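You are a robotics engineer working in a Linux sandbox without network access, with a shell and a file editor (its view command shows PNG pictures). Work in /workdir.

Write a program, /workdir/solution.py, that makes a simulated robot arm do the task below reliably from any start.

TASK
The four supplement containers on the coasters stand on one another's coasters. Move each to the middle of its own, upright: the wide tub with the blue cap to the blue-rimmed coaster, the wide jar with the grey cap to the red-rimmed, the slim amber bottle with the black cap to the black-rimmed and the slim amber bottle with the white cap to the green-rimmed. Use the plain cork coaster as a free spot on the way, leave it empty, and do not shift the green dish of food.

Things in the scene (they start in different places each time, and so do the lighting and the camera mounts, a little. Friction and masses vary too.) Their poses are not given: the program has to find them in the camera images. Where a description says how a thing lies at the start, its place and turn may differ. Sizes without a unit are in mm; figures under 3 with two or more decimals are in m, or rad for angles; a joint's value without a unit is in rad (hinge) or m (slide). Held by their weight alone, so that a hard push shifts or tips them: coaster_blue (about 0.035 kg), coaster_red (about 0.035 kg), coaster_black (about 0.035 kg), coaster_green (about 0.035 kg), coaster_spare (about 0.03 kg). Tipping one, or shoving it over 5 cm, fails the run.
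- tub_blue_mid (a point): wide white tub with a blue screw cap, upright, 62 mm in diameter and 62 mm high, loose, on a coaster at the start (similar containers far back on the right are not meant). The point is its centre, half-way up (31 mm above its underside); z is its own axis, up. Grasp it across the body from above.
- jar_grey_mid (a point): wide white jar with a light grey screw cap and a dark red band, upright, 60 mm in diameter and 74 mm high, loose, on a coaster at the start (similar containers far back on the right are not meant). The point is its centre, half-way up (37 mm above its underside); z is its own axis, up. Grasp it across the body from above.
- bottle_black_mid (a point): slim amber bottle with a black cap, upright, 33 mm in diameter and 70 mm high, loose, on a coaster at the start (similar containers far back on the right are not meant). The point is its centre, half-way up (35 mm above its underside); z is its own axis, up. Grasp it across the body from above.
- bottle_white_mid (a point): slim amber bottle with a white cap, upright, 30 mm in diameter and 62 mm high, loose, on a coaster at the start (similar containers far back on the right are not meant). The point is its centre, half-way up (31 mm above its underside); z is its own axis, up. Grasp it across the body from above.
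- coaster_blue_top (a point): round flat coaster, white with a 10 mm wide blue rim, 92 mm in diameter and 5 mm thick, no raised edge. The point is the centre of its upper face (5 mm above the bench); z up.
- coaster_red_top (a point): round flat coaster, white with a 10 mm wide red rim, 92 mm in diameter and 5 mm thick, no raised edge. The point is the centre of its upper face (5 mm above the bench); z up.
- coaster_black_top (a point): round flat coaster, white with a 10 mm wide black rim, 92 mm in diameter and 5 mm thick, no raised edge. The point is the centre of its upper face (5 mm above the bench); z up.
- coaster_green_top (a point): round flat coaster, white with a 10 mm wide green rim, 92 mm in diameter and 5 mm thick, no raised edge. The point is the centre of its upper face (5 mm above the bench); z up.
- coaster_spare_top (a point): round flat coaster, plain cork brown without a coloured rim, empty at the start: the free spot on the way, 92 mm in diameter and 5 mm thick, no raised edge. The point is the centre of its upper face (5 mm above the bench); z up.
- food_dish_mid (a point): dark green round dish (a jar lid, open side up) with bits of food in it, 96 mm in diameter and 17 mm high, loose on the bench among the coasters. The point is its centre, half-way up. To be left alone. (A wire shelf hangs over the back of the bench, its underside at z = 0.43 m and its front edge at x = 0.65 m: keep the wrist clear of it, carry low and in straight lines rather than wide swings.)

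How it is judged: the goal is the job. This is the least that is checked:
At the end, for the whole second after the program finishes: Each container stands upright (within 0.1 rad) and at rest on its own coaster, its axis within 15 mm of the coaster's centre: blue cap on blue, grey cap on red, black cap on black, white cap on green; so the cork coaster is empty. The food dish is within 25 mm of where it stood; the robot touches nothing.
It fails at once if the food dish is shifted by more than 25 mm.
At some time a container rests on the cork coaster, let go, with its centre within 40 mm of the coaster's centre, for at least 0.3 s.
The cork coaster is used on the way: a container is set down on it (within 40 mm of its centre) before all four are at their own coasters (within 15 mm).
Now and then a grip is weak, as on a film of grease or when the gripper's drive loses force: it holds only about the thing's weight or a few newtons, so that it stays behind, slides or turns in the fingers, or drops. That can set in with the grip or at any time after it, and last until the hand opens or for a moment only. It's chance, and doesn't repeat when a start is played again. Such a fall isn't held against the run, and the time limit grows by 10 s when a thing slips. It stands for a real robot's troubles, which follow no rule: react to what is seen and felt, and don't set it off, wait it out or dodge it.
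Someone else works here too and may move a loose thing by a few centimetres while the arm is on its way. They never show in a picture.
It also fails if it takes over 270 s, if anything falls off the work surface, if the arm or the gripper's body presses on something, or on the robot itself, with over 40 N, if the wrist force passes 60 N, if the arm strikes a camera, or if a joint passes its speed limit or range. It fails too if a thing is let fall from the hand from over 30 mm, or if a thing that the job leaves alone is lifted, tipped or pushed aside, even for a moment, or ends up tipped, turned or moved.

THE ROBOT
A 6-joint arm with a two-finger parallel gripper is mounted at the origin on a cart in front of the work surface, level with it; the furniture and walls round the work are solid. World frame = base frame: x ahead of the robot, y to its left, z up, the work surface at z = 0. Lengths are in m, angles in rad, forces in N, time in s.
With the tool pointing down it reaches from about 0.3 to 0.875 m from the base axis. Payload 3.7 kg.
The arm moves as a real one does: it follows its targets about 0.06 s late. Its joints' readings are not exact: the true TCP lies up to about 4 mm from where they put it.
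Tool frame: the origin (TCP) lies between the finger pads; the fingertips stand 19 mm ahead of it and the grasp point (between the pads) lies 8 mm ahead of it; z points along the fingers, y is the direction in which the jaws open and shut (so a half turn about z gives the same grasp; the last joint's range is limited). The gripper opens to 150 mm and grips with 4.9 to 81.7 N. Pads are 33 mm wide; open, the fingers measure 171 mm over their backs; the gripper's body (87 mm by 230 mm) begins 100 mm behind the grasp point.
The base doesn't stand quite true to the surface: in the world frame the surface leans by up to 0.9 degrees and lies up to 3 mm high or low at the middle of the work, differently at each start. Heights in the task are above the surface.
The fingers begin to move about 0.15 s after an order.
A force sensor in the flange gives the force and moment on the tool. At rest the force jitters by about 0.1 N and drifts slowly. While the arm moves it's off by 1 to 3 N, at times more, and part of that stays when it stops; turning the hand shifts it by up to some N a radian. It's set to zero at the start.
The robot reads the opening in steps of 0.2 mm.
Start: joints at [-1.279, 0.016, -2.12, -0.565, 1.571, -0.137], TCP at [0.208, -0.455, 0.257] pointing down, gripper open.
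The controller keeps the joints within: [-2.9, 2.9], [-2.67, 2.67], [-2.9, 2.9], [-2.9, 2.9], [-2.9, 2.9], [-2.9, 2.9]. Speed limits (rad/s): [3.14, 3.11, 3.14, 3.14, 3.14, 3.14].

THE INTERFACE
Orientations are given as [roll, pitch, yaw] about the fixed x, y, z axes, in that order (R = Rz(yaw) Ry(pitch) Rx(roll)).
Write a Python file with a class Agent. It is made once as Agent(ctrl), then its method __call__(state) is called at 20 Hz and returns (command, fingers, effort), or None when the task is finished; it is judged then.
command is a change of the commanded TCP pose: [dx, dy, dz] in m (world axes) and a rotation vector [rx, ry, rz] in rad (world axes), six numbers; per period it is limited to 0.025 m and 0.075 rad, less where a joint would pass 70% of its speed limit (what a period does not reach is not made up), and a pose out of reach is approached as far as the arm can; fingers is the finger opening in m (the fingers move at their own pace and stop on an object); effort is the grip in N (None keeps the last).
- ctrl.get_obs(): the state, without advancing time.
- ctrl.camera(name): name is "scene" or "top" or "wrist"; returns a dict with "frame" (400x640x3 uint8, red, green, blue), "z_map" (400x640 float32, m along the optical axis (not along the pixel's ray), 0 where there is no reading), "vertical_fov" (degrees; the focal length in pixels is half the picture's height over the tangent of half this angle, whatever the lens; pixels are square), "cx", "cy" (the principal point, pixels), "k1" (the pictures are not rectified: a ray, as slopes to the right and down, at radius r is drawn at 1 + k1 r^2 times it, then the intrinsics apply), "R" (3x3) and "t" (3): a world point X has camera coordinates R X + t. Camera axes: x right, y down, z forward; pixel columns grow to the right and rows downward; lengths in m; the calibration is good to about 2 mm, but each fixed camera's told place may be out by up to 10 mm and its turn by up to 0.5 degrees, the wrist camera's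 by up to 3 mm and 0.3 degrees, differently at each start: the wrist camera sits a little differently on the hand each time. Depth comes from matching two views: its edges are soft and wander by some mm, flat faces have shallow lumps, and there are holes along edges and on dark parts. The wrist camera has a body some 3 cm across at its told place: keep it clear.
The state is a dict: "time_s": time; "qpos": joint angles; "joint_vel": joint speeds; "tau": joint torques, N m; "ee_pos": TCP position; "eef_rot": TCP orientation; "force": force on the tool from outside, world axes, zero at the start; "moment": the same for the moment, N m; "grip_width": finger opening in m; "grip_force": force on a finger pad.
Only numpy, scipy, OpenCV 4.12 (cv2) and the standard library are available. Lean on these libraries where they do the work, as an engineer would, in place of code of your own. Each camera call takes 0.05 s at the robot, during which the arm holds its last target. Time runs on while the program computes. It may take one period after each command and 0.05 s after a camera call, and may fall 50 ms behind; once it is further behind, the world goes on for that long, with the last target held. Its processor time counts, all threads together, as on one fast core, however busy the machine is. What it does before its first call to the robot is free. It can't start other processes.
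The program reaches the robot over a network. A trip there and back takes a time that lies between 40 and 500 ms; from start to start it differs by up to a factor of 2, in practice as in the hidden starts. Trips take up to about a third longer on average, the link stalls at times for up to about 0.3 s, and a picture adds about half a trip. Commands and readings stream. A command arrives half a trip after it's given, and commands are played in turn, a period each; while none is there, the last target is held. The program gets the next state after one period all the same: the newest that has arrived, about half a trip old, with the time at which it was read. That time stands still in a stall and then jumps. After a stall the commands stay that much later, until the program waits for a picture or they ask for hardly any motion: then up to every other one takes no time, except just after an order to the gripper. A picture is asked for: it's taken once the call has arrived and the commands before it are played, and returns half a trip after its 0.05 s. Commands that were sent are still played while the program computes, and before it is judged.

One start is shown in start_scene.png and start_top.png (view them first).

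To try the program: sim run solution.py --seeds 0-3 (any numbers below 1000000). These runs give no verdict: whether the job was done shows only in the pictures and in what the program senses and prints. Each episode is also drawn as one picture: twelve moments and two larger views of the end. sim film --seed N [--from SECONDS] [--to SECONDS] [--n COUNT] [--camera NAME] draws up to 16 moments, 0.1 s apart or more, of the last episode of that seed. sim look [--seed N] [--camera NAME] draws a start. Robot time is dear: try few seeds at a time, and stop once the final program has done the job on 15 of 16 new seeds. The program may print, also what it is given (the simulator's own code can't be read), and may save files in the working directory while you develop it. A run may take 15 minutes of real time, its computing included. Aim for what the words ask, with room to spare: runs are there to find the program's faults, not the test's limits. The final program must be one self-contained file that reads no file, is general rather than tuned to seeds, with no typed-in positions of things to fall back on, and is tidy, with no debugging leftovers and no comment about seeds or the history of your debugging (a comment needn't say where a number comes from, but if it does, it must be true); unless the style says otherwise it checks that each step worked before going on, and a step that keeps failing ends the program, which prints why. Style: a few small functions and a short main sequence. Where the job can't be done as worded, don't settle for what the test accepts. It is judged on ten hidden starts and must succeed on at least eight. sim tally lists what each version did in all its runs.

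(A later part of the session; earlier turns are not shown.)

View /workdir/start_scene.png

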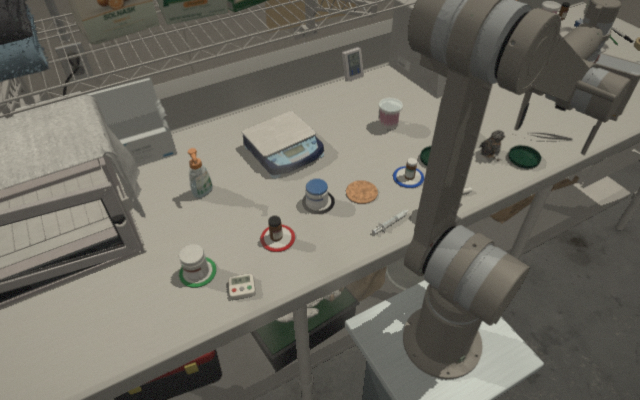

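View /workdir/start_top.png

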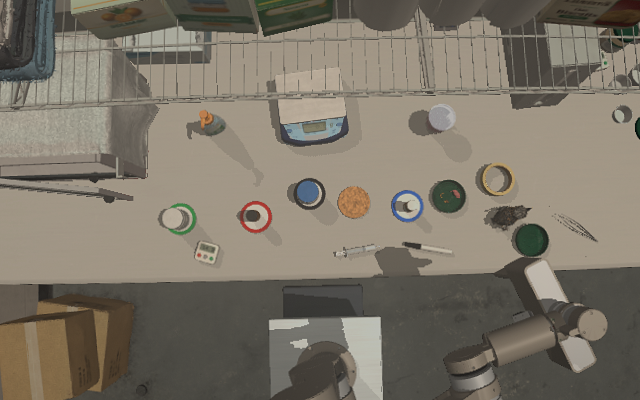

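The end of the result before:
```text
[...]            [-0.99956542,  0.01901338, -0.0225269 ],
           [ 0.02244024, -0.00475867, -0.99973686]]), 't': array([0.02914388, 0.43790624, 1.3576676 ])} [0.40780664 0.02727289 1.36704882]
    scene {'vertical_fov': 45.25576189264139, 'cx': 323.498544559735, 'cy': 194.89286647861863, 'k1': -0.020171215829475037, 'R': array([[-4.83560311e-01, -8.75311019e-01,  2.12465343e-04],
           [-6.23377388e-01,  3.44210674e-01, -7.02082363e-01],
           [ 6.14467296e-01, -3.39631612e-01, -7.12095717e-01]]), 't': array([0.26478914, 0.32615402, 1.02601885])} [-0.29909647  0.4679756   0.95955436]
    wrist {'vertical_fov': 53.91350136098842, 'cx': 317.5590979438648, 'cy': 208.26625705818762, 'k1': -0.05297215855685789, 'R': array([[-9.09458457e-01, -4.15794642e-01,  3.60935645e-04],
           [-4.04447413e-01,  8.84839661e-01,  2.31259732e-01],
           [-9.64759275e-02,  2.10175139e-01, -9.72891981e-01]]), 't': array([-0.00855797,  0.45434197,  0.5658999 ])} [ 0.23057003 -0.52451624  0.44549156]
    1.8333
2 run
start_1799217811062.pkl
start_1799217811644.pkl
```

```bash
cd /workdir; cat > viz.py <<'E'
import numpy as np, cv2, pickle, glob
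def cloud(c):
    h,w=c['z_map'].shape; f=h/2/np.tan(np.radians(c['vertical_fov'])/2)
    u,v=np.meshgrid((np.arange(w)-c['cx'])/f,(np.arange(h)-c['cy'])/f)
    x,y=u.copy(),v.copy()
    for _ in range(6):
        s=1+c['k1']*(x*x+y*y); x,y=u/s,v/s
    z=c['z_map']; P=np.dstack([x*z,y*z,z])
    return (P-c['t'])@c['R'], z>0
def hviz(c,lo=-0.02,hi=0.14):
    P,ok=cloud(c); im=cv2.applyColorMap(np.clip((P[...,2]-lo)/(hi-lo)*255,0,255).astype(np.uint8),cv2.COLORMAP_TURBO); im[~ok]=0
    return im
E
python3 -c "
from viz import *
d=pickle.load(open(sorted(glob.glob('d/start*'))[0],'rb'))
c=d['top']
a=np.vstack([c['frame'][80:290,100:580,::-1],hviz(c)[80:290,100:580]])
cv2.imwrite('m.png',cv2.resize(a,None,fx=3,fy=3,interpolation=cv2.INTER_NEAREST))
P,ok=cloud(c)
for n,(u,v) in dict(grey=(175,217),black=(252,215),blue=(307,192),white=(411,206),cork=(354,202),dish=(449,196),timer=(207,252),pen=(430,247),scale=(313,127),scale2=(313,100),spray=(206,119),cup=(442,117),edge=(300,275),t1=(150,240),t2=(380,160),t3=(480,240),door=(120,196)).items(): print(n,P[v,u].round(3),c['frame'][v,u])
print(P[150:170,360:400,2].std())
"
```

View /workdir/m.png

```text
grey [ 0.413  0.419 -0.009] [166 150 125]
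black [ 0.415  0.197 -0.001] [203 191 154]
blue [ 0.477  0.041 -0.006] [167 150 126]
white [ 0.432 -0.254 -0.009] [167 152 127]
cork [ 0.446 -0.091 -0.01 ] [165 150 125]
dish [ 0.455 -0.342  0.068] [199 180 152]
timer [0.313 0.325 0.008] [209 192 159]
pen [ 0.314 -0.305 -0.005] [168 151 127]
scale [0.655 0.021 0.028] [162 153 134]
scale2 [0.726 0.02  0.048] [196 175 147]
spray [0.678 0.313 0.056] [82 78 67]
cup [ 0.67  -0.33   0.066] [161 162 149]
edge [ 0.149  0.087 -0.787] [43 42 40]
t1 [0.349 0.489 0.001] [166 150 126]
t2 [ 0.565 -0.169 -0.014] [166 150 125]
t3 [ 0.331 -0.449 -0.003] [166 150 125]
door [ 0.476  0.58  -0.012] [166 150 125]
0.08416184217029636
```

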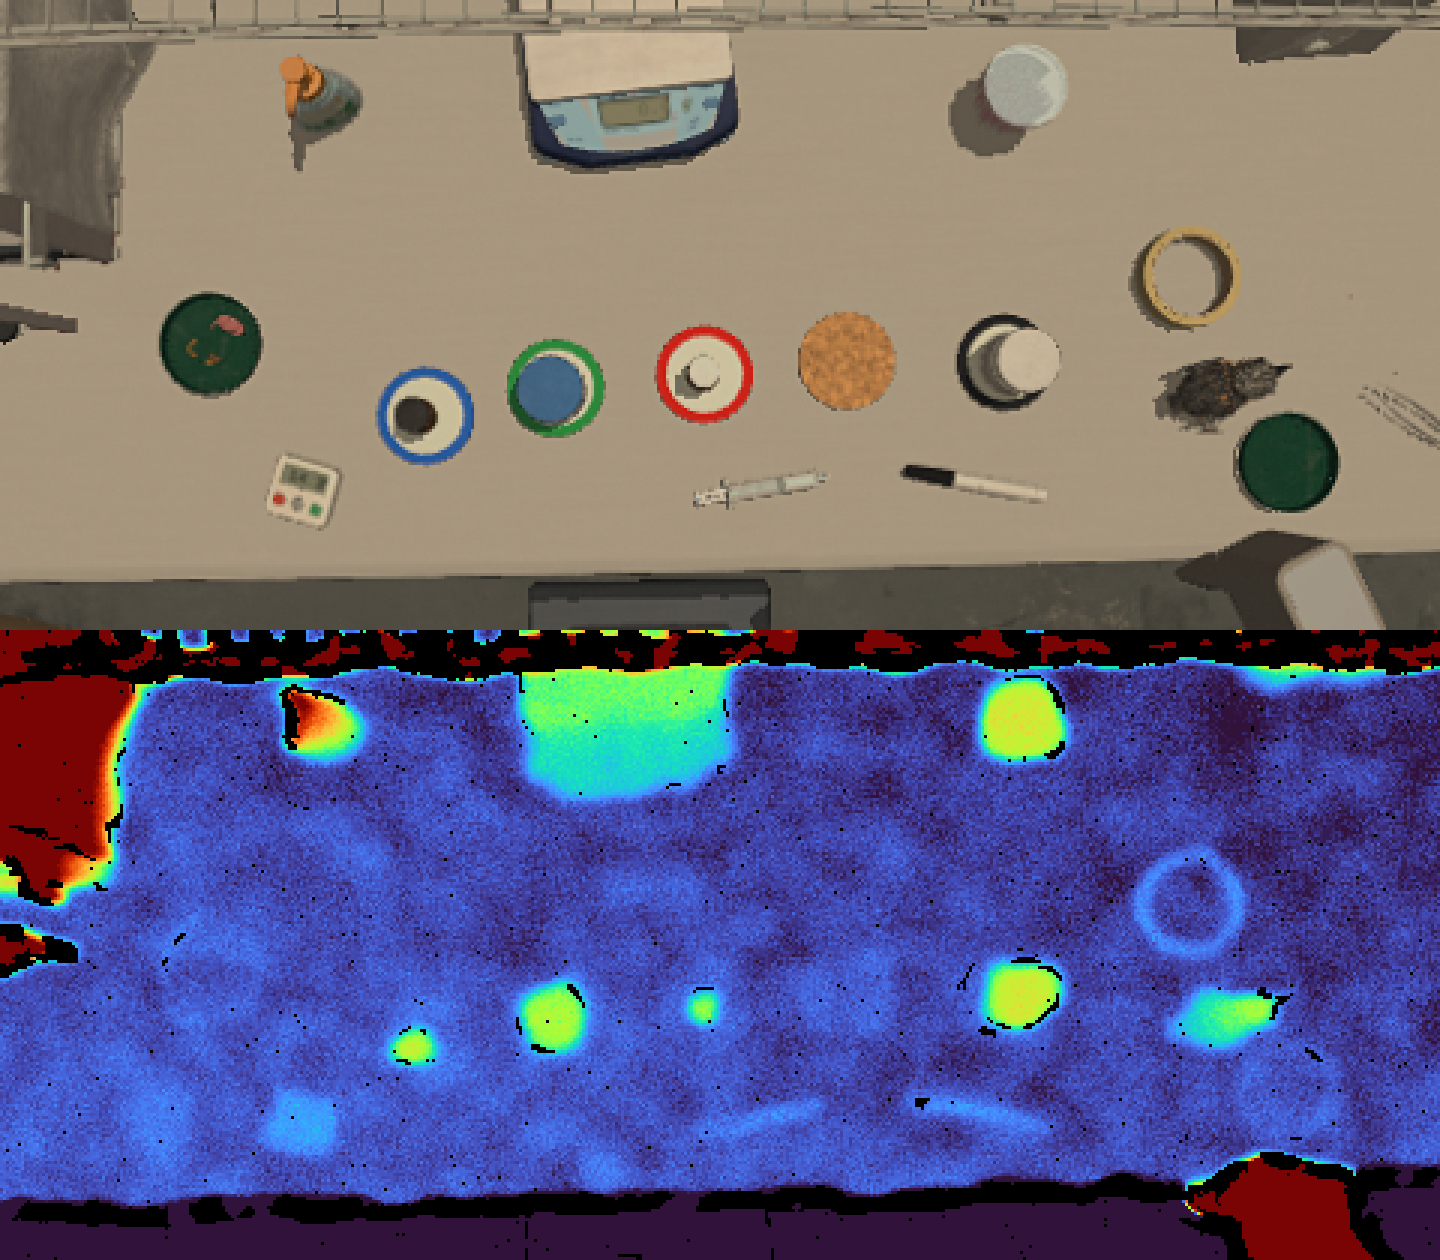

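```bash
cd /workdir; cat > probe2.py <<'E'
import numpy as np, pickle, time
from scipy.spatial.transform import Rotation as Rot
class Agent:
    def __init__(s,ctrl):
        s.c=ctrl; s.g=None; s.w=0.15; s.log=[]; s.pics={}
    def __call__(s,st):
        s.st=st
        if s.g is None:
            s.p=np.array(st['ee_pos']); s.R=Rot.from_euler('xyz',st['eef_rot']); s.g=s.main()
        s.log.append((dict(st),s.p.copy(),s.w))
        c=next(s.g,None)
        if c is None:
            pickle.dump((s.pics,s.log),open('d/probe2.pkl','wb')); return None
        return c,s.w,20.
    def move(s,p,yaw=-np.pi/2,v=0.25):
        R=Rot.from_euler('xyz',[np.pi,0,yaw]); d=np.array(p)-s.p; r=(R*s.R.inv()).as_rotvec()
        n=int(max(np.linalg.norm(d)/v,np.linalg.norm(r)/0.8)*1.57/0.05)+6
        for k in np.diff((1-np.cos(np.linspace(0,np.pi,n+1)))/2):
            s.p=s.p+k*d
            yield np.r_[k*d,k*r]
        s.R=R
    def wait(s,n):
        for _ in range(n): yield np.zeros(6)
    def pic(s,name,cam='wrist'):
        yield from s.wait(4)
        c=s.c.camera(cam); c['p']=s.p.copy(); c['st']=s.c.get_obs(); s.pics[name]=c
        print(name,c['st']['time_s'],s.p.round(4),c['st']['ee_pos'].round(4),c['st']['qpos'].round(2),c['st']['force'].round(2))
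    def main(s):
        yield from s.pic('top','top')
        yield from s.move([0.455,-0.33,0.14]); yield from s.pic('jar')
        yield from s.move([0.455,-0.2,0.14]); yield from s.pic('cork')
        yield from s.move([0.445,-0.065,0.14]); yield from s.pic('white')
        yield from s.move([0.435,0.075,0.14]); yield from s.pic('tub')
        yield from s.move([0.415,0.2,0.14]); yield from s.pic('black')
        yield from s.move([0.47,0.41,0.14]); yield from s.pic('dish')
        yield from s.move([0.415,0.2,0.14])
        s.w=0.13
        yield from s.move([0.415,0.2,0.11]); yield from s.pic('black2')
        yield from s.move([0.2,0.3,0.2]); yield from s.pic('top2','top')
E
sim run probe2.py --seeds 1; python3 -c "
from viz import *
pics,log=pickle.load(open('d/probe2.pkl','rb'))
ks=[k for k in pics if k[:3]!='top']
cv2.imwrite('m.png',np.vstack([np.hstack([pics[k]['frame'][...,::-1],hviz(pics[k],-0.01,0.1)]) for k in ks[:4]]))
cv2.imwrite('m2.png',np.vstack([np.hstack([pics[k]['frame'][...,::-1],hviz(pics[k],-0.01,0.1)]) for k in ks[4:]+['top2']]))
"
```

View /workdir/m.png

View /workdir/m2.png

```text
seed 1: ran (21.23 s)
  peaks (forces smoothed over 0.04 s; joint_speed as a share of its limit): {'wrist_N': 1.96, 'joint_speed': 0.22}
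  printed:
    top 0.625 [ 0.2079 -0.4546  0.2572] [ 0.2079 -0.4546  0.2572] [-1.28  0.02 -2.12 -0.56  1.57 -0.14] [ 0.24  0.18 -0.2 ]
    jar 3.7333 [ 0.455 -0.33   0.14 ] [ 0.4551 -0.33    0.1402] [-0.75  0.37 -2.13 -0.94  1.57  0.82] [-2.77 -1.   -0.02]
    cork 5.6917 [ 0.455 -0.2    0.14 ] [ 0.4551 -0.2     0.1404] [-0.55  0.26 -2.33 -1.02  1.57  1.02] [-2.47 -1.26  0.2 ]
    white 7.6583 [ 0.445 -0.065  0.14 ] [ 0.445  -0.0651  0.1404] [-0.3   0.18 -2.46 -1.06  1.57  1.27] [-2.88 -1.3   0.45]
    tub 9.7167 [0.435 0.075 0.14 ] [0.4351 0.0749 0.1404] [ 0.02  0.16 -2.48 -1.07  1.57  1.59] [-2.03 -0.97  0.2 ]
    black 11.6083 [0.415 0.2   0.14 ] [0.4151 0.1999 0.1402] [ 0.3   0.2  -2.43 -1.05  1.57  1.87] [-2.34 -1.54 -0.01]
    dish 14.0833 [0.47 0.41 0.14] [0.47   0.4101 0.1401] [ 0.61  0.48 -1.94 -0.85  1.57  2.18] [-2.29 -0.77 -0.13]
    black2 17.05 [0.415 0.2   0.11 ] [0.415  0.1997 0.1104] [ 0.3   0.3  -2.46 -1.19  1.57  1.87] [-2.44 -0.89  0.21]
    top2 19.7083 [0.2 0.3 0.2] [0.1999 0.2998 0.2003] [ 0.79 -0.24 -2.55 -0.74  1.57  2.36] [-1.6  -1.21 -0.26]
seed 1 drawn, picture: /workdir/pics/film_3_1.png
1 run
```

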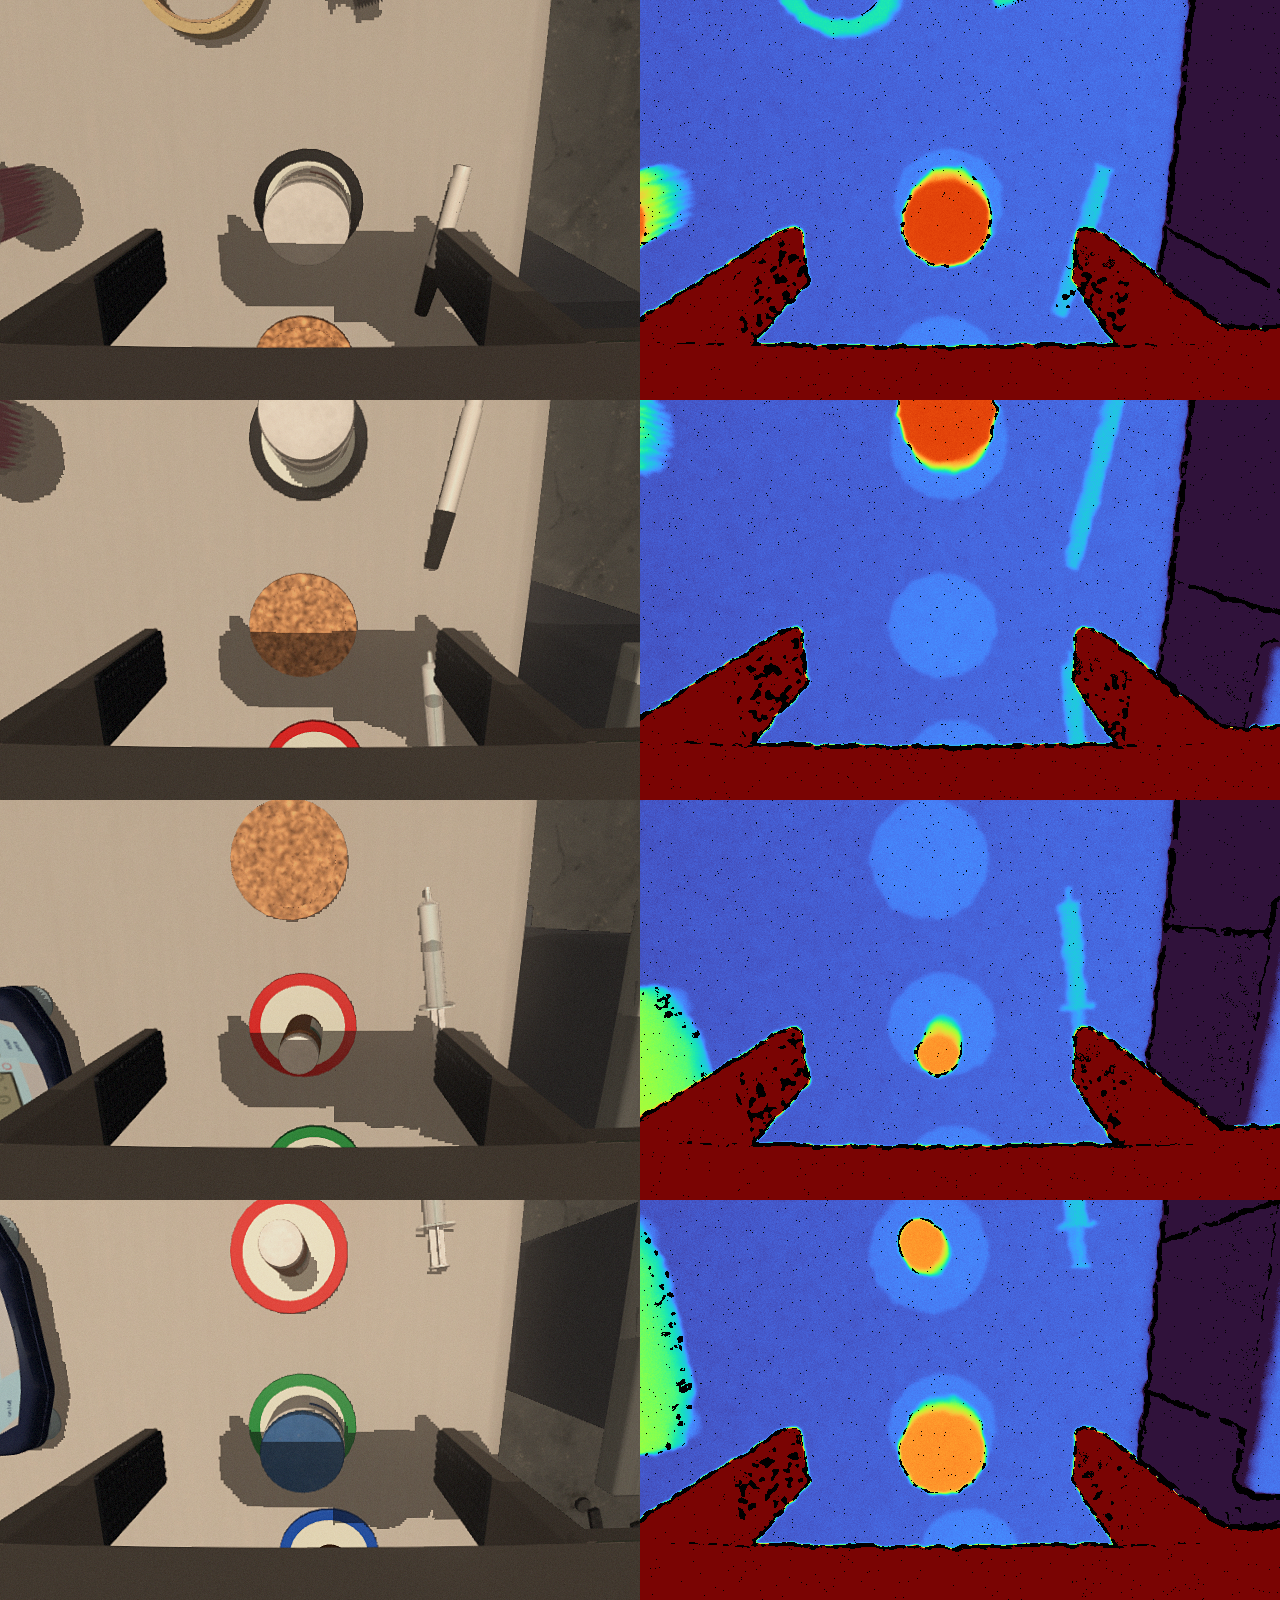

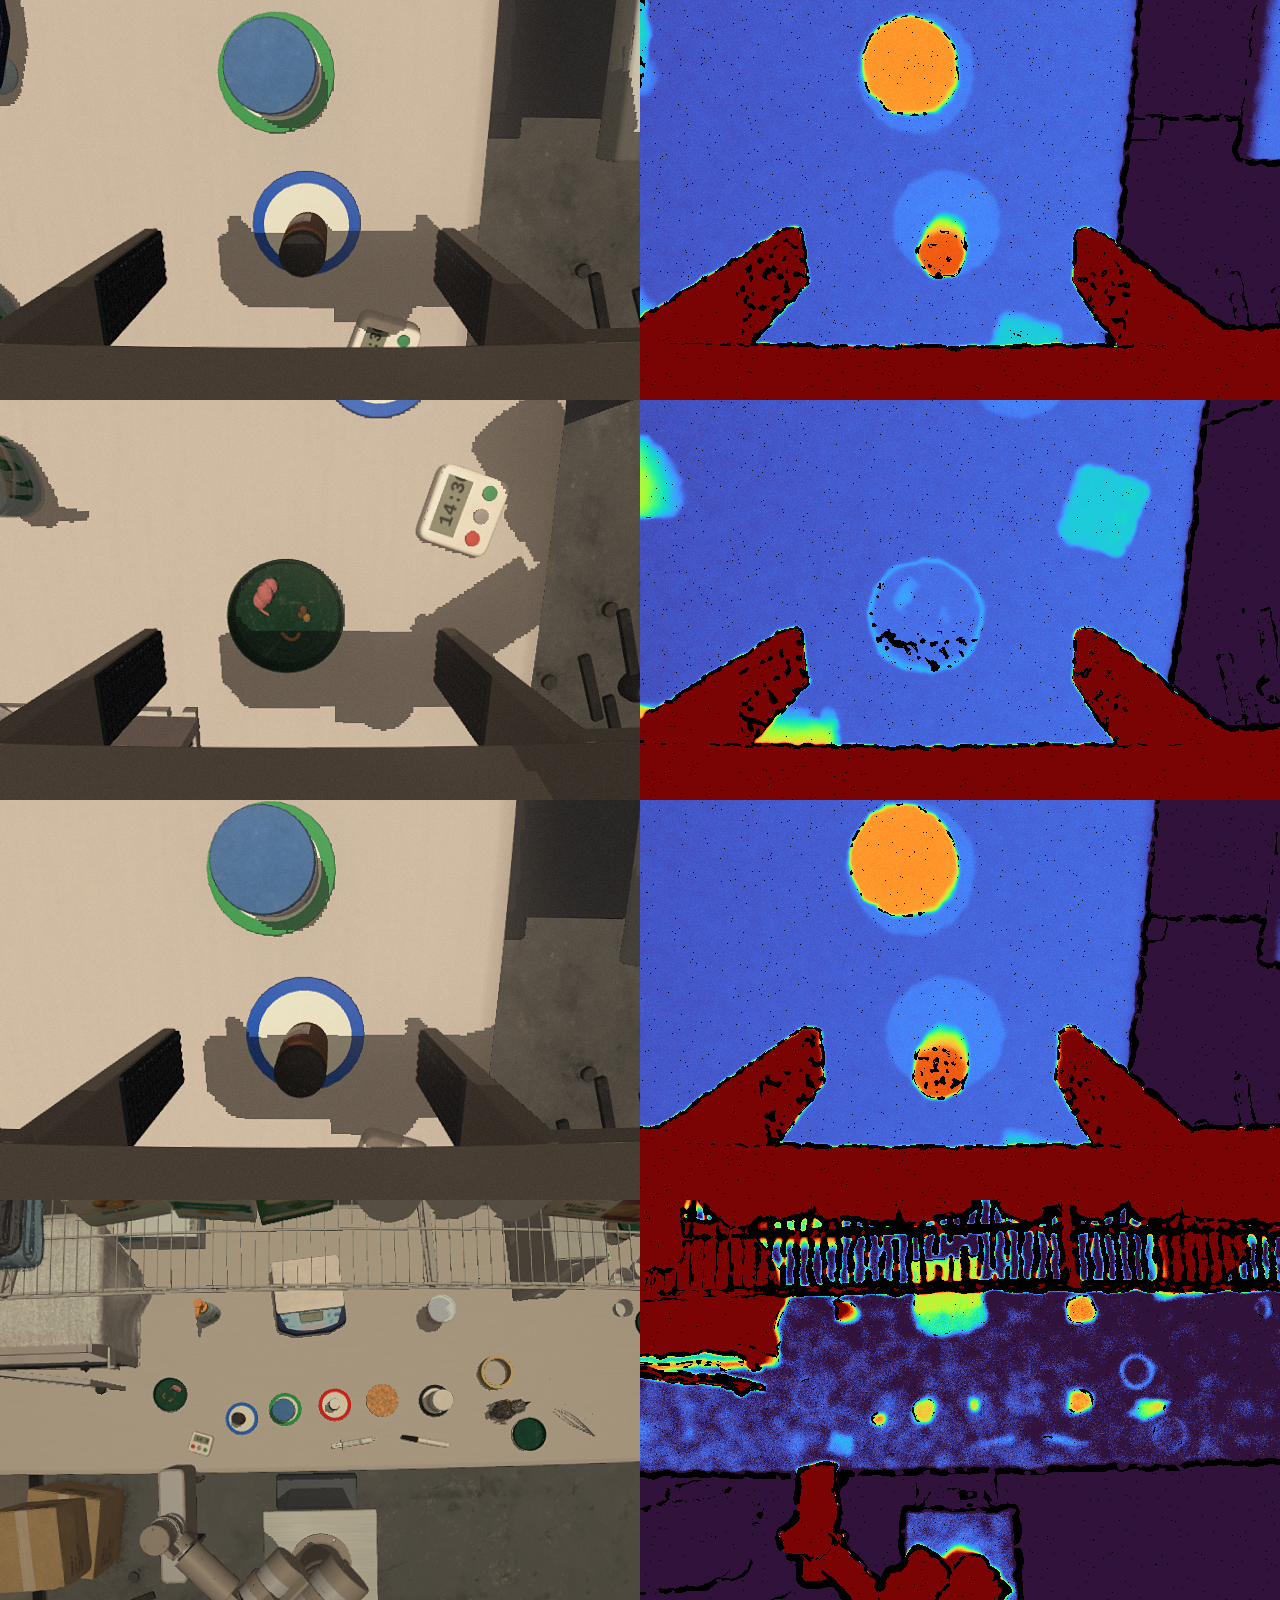

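```bash
cd /workdir; cat > solution.py <<'E'
"""Put four containers on their own coasters, using the cork coaster as the free spot.

Every wrist picture is turned into a top-down height and colour map. Caps and coasters are
found by their shape in it and named by their colour; the rest is kept as an obstacle map.
Containers are carried just above the bench and round the other things, in straight legs,
with a look after each leg, so that a slip does little harm and is soon noticed.
"""
from collections import namedtuple

import cv2
import numpy as np
from scipy import ndimage, sparse
from scipy.spatial.transform import Rotation

Container = namedtuple("Container", "radius height coaster")
CONTAINERS = {
    "blue-capped tub": Container(0.031, 0.062, "blue coaster"),
    "grey-capped jar": Container(0.030, 0.074, "red coaster"),
    "black-capped bottle": Container(0.0165, 0.070, "black coaster"),
    "white-capped bottle": Container(0.015, 0.062, "green coaster"),
}
CORK = "cork coaster"
COASTERS = [CORK] + [c.coaster for c in CONTAINERS.values()]
COASTER_RADIUS, COASTER_HEIGHT = 0.046, 0.005
DISH_KEEP_OFF = 0.035       # height given to a dish, whose thin rim hardly shows in depth

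CELL = 0.002                # the map covers the part of the bench in front of the robot
ORIGIN, SHAPE = np.array([0.2, -0.63]), (282, 630)
GRID = ORIGIN + CELL * np.stack(np.indices(SHAPE), -1)
REACH_X, REACH_Y = (0.30, 0.60), (-0.50, 0.50)      # where the hand may work, clear of the shelf

PERIOD = 0.05
TIP, PAD_CENTRE, BODY = 0.019, 0.008, 0.092         # ahead of, ahead of and behind the TCP
FINGER_HALF_WIDTH, FINGER_THICKNESS = 0.0165, 0.0105
BODY_HALF_SIZE = (0.0435, 0.115)
FULLY_OPEN, GRIP_FORCE = 0.15, 20.0
ACROSS = -np.pi / 2         # yaw at which the jaws open along x
SURVEY_Z, HOVER = 0.21, 0.125
CLEARANCE = 0.010           # under a carried container
CENTRED = 0.008             # a container this near the middle of a coaster is done

View = namedtuple("View", "height colour plane")


class Failed(Exception):
    """A step did not work."""


# ---------------------------------------------------------------- seeing

def distance(a, b):
    return np.linalg.norm(np.asarray(a)[..., :2] - np.asarray(b)[..., :2], axis=-1)


def disc(radius, half_size=None, cell=CELL):
    n = int((half_size or radius) / cell)
    return (np.hypot(*np.mgrid[-n:n + 1, -n:n + 1]) * cell <= radius).astype(np.uint8)


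def point_cloud(picture):
    """World points of all pixels, small holes filled, and which of them lie on upward faces."""
    depth = picture["z_map"]
    weight = cv2.blur(np.float32(depth > 0), (5, 5))
    depth = cv2.blur(depth, (5, 5)) / np.maximum(weight, 1e-3)
    focal = depth.shape[0] / 2 / np.tan(np.radians(picture["vertical_fov"]) / 2)
    v, u = np.indices(depth.shape, np.float32)
    u, v = (u - picture["cx"]) / focal, (v - picture["cy"]) / focal
    scale, r2 = 1.0, u * u + v * v
    for _ in range(3):
        scale = 1 + picture["k1"] * r2 / scale ** 2
    points = np.dstack([u / scale * depth, v / scale * depth, depth])
    points = (points - np.float32(picture["t"])) @ np.float32(picture["R"])
    step = cv2.morphologyEx(points[..., 2].copy(), cv2.MORPH_GRADIENT, np.ones((3, 3), np.uint8))
    return points, (weight > 0.1) & (step < 0.009 * depth)


def bench_plane(points):
    """Coefficients of z = a x + b y + c through the bare bench."""
    points = points[np.abs(points[:, 2]) < 0.025][::20]
    rows, z = np.c_[points[:, :2], np.ones(len(points))], points[:, 2]
    plane = np.array([0, 0, np.median(z)])
    for band in (0.008, 0.004, 0.002, 0.0015):
        near = np.abs(rows @ plane - z) < band
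        plane = np.linalg.lstsq(rows[near], z[near], rcond=None)[0]
    return plane


def top_view(picture, tcp, hand, opening):
    """Height above the bench (NaN where unseen) and colour relative to the bench, per map cell."""
    points, usable = point_cloud(picture)
    points, colour = points[usable], np.float32(picture["frame"][usable])
    x, y, z = ((points - tcp) @ hand.as_matrix()).T
    finger = ((np.abs(x) < FINGER_HALF_WIDTH + 0.008) & (z < TIP + 0.008)
              & (np.abs(np.abs(y) - opening / 2 - 0.01) < 0.012))
    cells = np.rint((points[:, :2] - ORIGIN) / CELL).astype(int)
    keep = (~finger & (z > -BODY + 0.02) & (points[:, 2] > -0.03)
            & (cells >= 0).all(1) & (cells < SHAPE).all(1))
    points, colour, cells = points[keep], colour[keep], tuple(cells[keep].T)
    plane = bench_plane(points)
    height = points[:, 2] - points[:, :2] @ plane[:2] - plane[2]
    view = View(np.full(SHAPE, np.nan, np.float32), np.zeros(SHAPE + (3,), np.float32), plane)
    view.height[cells] = height
    view.colour[cells] = colour / np.percentile(colour[np.abs(height) < 0.002][::20], 80, axis=0)
    return view


def on_bench(view, xy, height):
    return np.r_[xy, view.plane @ np.r_[xy, 1] + height]


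def median_hsv(colours):
    return cv2.cvtColor(np.median(colours, 0)[None, None], cv2.COLOR_RGB2HSV)[0, 0]


def find_dishes(view):
    """Cells of low green things that are broader than a coaster's rim."""
    hue, saturation, _ = cv2.split(cv2.cvtColor(view.colour, cv2.COLOR_RGB2HSV))
    green = np.uint8((np.abs(hue - 135) < 45) & (saturation > 0.25) & (view.height < 0.02))
    green = cv2.morphologyEx(green, cv2.MORPH_CLOSE, disc(0.003))
    return cv2.dilate(cv2.morphologyEx(green, cv2.MORPH_OPEN, disc(0.009)), disc(0.007)) > 0


def find_coasters(view, dishes):
    """Yield name and middle of the upper face of every coaster whose edge shows well enough."""
    raised = (np.abs(view.height - COASTER_HEIGHT) < COASTER_HEIGHT / 2) & ~dishes
    bare = view.height <= COASTER_HEIGHT / 2
    inner, edge, outer = (np.float32(disc(COASTER_RADIUS + d, 0.06)) for d in (-0.01, 0, 0.01))
    evidence = np.float32(raised) - bare
    score = np.minimum(*(cv2.filter2D(evidence, -1, ring / abs(ring.sum()), borderType=0)
                         for ring in (edge - inner, edge - outer)))
    fit = cv2.filter2D(evidence, -1, 2 * edge - inner - outer, borderType=0)
    fit[score < 0.2] = 0
    while fit.max() > 0:
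        peak = np.unravel_index(fit.argmax(), SHAPE)
        away = distance(GRID, GRID[peak])
        xy = GRID[(away < 0.005) & (fit > 0.93 * fit[peak])].mean(0)
        fit[away < 1.5 * COASTER_RADIUS] = 0
        hue, saturation, value = median_hsv(view.colour[raised & (np.abs(away - 0.041) < 0.003)])
        hues = {"red coaster": 0, CORK: 28, "green coaster": 135, "blue coaster": 218}
        name = min(hues, key=lambda n: abs((hue - hues[n] + 180) % 360 - 180))
        if saturation < 0.3:
            name = "black coaster"
        yield name, on_bench(view, xy, COASTER_HEIGHT), (score[peak], hue, saturation, value)


def find_containers(view):
    """Yield name and middle of the underside of every upright container, judged by its cap."""
    labels, _ = ndimage.label(cv2.morphologyEx(np.uint8(view.height > 0.05), cv2.MORPH_OPEN, disc(CELL)))
    for label, box in enumerate(ndimage.find_objects(labels), 1):
        blob, heights = labels[box] == label, view.height[box]
        top = np.median(heights[blob])
        cap = blob & (np.abs(heights - top) < 0.006)
        if cap.sum() < 50:
            continue
        xy, radius = cv2.minEnclosingCircle(np.float32(GRID[box][cap] * 1000))
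        xy, radius = np.array(xy) / 1000, radius / 1000
        fill = cap.sum() * CELL ** 2 / (np.pi * radius ** 2)
        hue, saturation, value = median_hsv(view.colour[box][cap])
        if radius > 0.022:
            name = "blue-capped tub" if saturation > 0.3 else "grey-capped jar"
        else:
            name = "black-capped bottle" if value < 0.42 else "white-capped bottle"
        size = CONTAINERS[name]
        yield name, on_bench(view, xy, top - size.height), (radius, fill, top, hue, saturation, value)
E
cat > off.py <<'E'
import pickle,time,numpy as np,cv2
from solution import *
np.set_printoptions(precision=4,suppress=True,linewidth=200)
pics,log=pickle.load(open('d/probe2.pkl','rb'))
ims=[]
for k,c in pics.items():
    if k[:3]=='top': continue
    t=time.process_time()
    v=top_view(c,c['p'],Rotation.from_euler('xyz',[np.pi,0,ACROSS]),c['st']['grip_width']); t1=time.process_time()
    d=find_dishes(v); a=list(find_coasters(v,d)); b=list(find_containers(v))
    print(k,v.plane,round(t1-t,3),round(time.process_time()-t1,3))
    for n,p,i in a+b: print('    ',n,p,np.array(i))
    im=cv2.applyColorMap(np.clip(np.sqrt(np.clip(np.nan_to_num(v.height)+0.003,0,1)/0.1)*255,0,255).astype(np.uint8),cv2.COLORMAP_TURBO); im[np.isnan(v.height)]=0; im[d]//=2
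    ims.append(im[::-1,::-1])
ims.append(ims[0]*0)
cv2.imwrite('m.png',np.vstack([np.hstack(ims[i:i+2]) for i in range(0,8,2)]))
E
python3 off.py
```

View /workdir/m.png

```text
jar [-0.0084 -0.0004  0.0068] 0.217 0.208
     black coaster [ 0.455  -0.331   0.0081] [  0.4676 353.0222   0.0153   0.2781]
     cork coaster [ 0.46   -0.1815  0.008 ] [ 0.2824 26.1466  0.4846  1.0241]
     grey-capped jar [ 0.4551 -0.3348  0.0084] [  0.0277   0.9211   0.0793 218.871    0.0224   1.1597]
cork [-0.0082  0.0004  0.0066] 0.169 0.191
     cork coaster [ 0.46   -0.181   0.0078] [ 0.915  25.3673  0.4607  0.8325]
     black coaster [ 0.4547 -0.3313  0.0077] [  0.517  294.5723   0.0123   0.3197]
     red coaster [ 0.4496 -0.0472  0.0079] [  0.2778 359.248    0.7893   1.1099]
     grey-capped jar [ 0.453  -0.3306  0.008 ] [  0.0256   0.7046   0.0793 213.2845   0.0475   1.2313]
white [-0.0083  0.0013  0.0064] 0.199 0.19
     red coaster [ 0.45   -0.045   0.0076] [  0.787  359.467    0.7352   1.1105]
     cork coaster [ 0.4593 -0.1807  0.0073] [ 0.8025 27.0291  0.4469  1.0526]
     green coaster [0.44   0.094  0.0078] [  0.2269 135.9603   0.6722   0.7706]
     white-capped bottle [ 0.45   -0.044   0.0077] [  0.0126   0.9708   0.0671 322.8832   0.0168   0.6342]
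tub [-0.0085  0.0023  0.0061] 0.182 0.176
     red coaster [ 0.4495 -0.046   0.0072] [  0.7412 359.9096   0.6454   1.1472]
     green coaster [0.4407 0.0947 0.0076] [  0.5571 135.5659   0.5916   0.8079]
     blue coaster [0.416  0.216  0.0081] [  0.3704 221.5401   0.8242   1.0395]
     blue-capped tub [0.4374 0.0957 0.0078] [  0.029    0.9296   0.0673 215.5128   0.5751   0.4539]
     white-capped bottle [ 0.45   -0.042   0.0073] [  0.0134   0.9054   0.0671 206.1603   0.0828   1.2895]
black [-0.0093  0.0033  0.006 ] 0.221 0.159
     blue coaster [0.417  0.217  0.0078] [  0.7531 222.0379   0.7364   1.0497]
     green coaster [0.4407 0.0947 0.0072] [  0.5062 137.4088   0.5682   0.8432]
     black-capped bottle [0.4176 0.2185 0.008 ] [  0.0146   0.8995   0.0752 229.163    0.0309   0.1553]
     blue-capped tub [0.437  0.097  0.0075] [  0.0282   0.9589   0.0673 214.8896   0.5623   0.9317]
dish [-0.0102  0.0039  0.0058] 0.27 0.113
black2 [-0.0091  0.0033  0.006 ] 0.24 0.162
     blue coaster [0.417  0.217  0.0079] [  0.7361 221.5155   0.7522   1.0427]
     green coaster [0.439  0.095  0.0073] [  0.446  137.0141   0.5703   0.8351]
     black-capped bottle [0.4178 0.219  0.0081] [  0.0151   0.9117   0.0752 248.197    0.0518   0.1402]
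     blue-capped tub [0.4367 0.0973 0.0075] [  0.0281   0.978    0.0672 214.8063   0.5641   0.9329]
```

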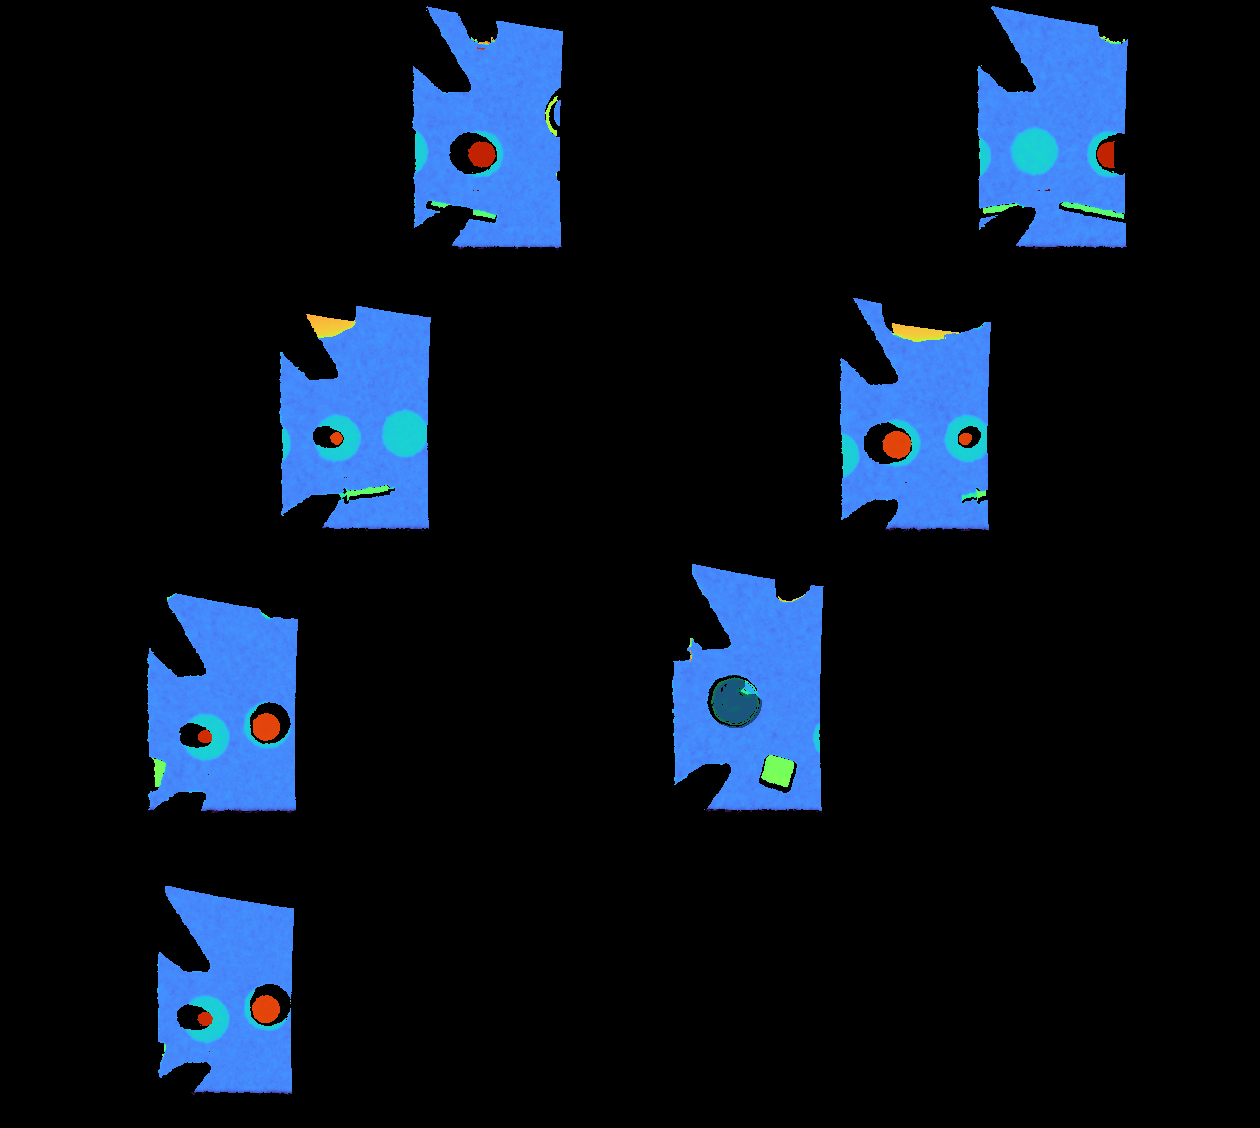

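```bash
cd /workdir; python3 -c "
from viz import *
for f in sorted(glob.glob('d/start*')):
  d=pickle.load(open(f,'rb'))
  for cam in ('top','scene'):
    P,ok=cloud(d[cam]); Q=P[ok]
    for lo in (0.03,0.06,0.09,0.12,0.14,0.16):
        m=(Q[:,0]>0.6)&(Q[:,0]<0.72)&(Q[:,1]>0.2)&(Q[:,1]<0.4)&(Q[:,2]>lo)&(Q[:,2]<lo+0.02)
        if m.sum(): print(cam,lo,m.sum(),Q[m].min(0).round(3),Q[m].max(0).round(3))
    m=(Q[:,0]>0.3)&(Q[:,0]<0.7)&(Q[:,1]>0.4)&(Q[:,1]<0.6)&(Q[:,2]>0.1)&(Q[:,2]<0.4); print('oven',Q[m].min(0).round(3),Q[m].max(0).round(3))
"
for s in $(seq 10 33); do sim look --seed $s --camera top; done >looks.txt; python3 -c "
import cv2,numpy as np
fs=[l.split()[-1] for l in open('looks.txt')]
im=[cv2.imread(f)[90:290,90:570] for f in fs]
cv2.imwrite('m.png',np.vstack([np.hstack(im[i:i+3]) for i in range(0,24,3)]))"
```

View /workdir/m.png

```text
top 0.03 68 [0.676 0.28  0.031] [0.717 0.346 0.05 ]
top 0.06 82 [0.677 0.283 0.06 ] [0.719 0.329 0.079]
top 0.09 77 [0.674 0.291 0.09 ] [0.719 0.328 0.11 ]
top 0.12 44 [0.679 0.303 0.12 ] [0.712 0.319 0.14 ]
top 0.14 9 [0.695 0.304 0.14 ] [0.705 0.315 0.147]
oven [0.48  0.404 0.1  ] [0.7   0.6   0.399]
scene 0.03 116 [0.687 0.284 0.03 ] [0.719 0.332 0.05 ]
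scene 0.06 100 [0.693 0.285 0.06 ] [0.72 0.33 0.08]
scene 0.09 63 [0.699 0.292 0.09 ] [0.72 0.32 0.11]
scene 0.12 27 [0.695 0.299 0.12 ] [0.719 0.313 0.135]
scene 0.14 1 [0.716 0.308 0.144] [0.716 0.308 0.144]
oven [0.483 0.465 0.1  ] [0.7   0.6   0.332]
top 0.03 75 [0.686 0.263 0.03 ] [0.719 0.346 0.05 ]
top 0.06 55 [0.69  0.269 0.061] [0.718 0.334 0.08 ]
top 0.09 56 [0.689 0.274 0.09 ] [0.72  0.329 0.11 ]
top 0.12 53 [0.693 0.282 0.12 ] [0.719 0.319 0.139]
top 0.14 54 [0.694 0.291 0.14 ] [0.718 0.311 0.16 ]
top 0.16 4 [0.709 0.295 0.161] [0.713 0.299 0.164]
oven [0.49  0.405 0.1  ] [0.7 0.6 0.4]
scene 0.03 141 [0.672 0.262 0.03 ] [0.719 0.334 0.049]
scene 0.06 122 [0.675 0.271 0.06 ] [0.72  0.325 0.08 ]
scene 0.09 108 [0.683 0.28  0.09 ] [0.72  0.316 0.11 ]
scene 0.12 36 [0.68  0.288 0.121] [0.712 0.305 0.139]
scene 0.14 14 [0.684 0.29  0.141] [0.716 0.299 0.152]
oven [0.47 0.45 0.1 ] [0.7   0.6   0.346]
```

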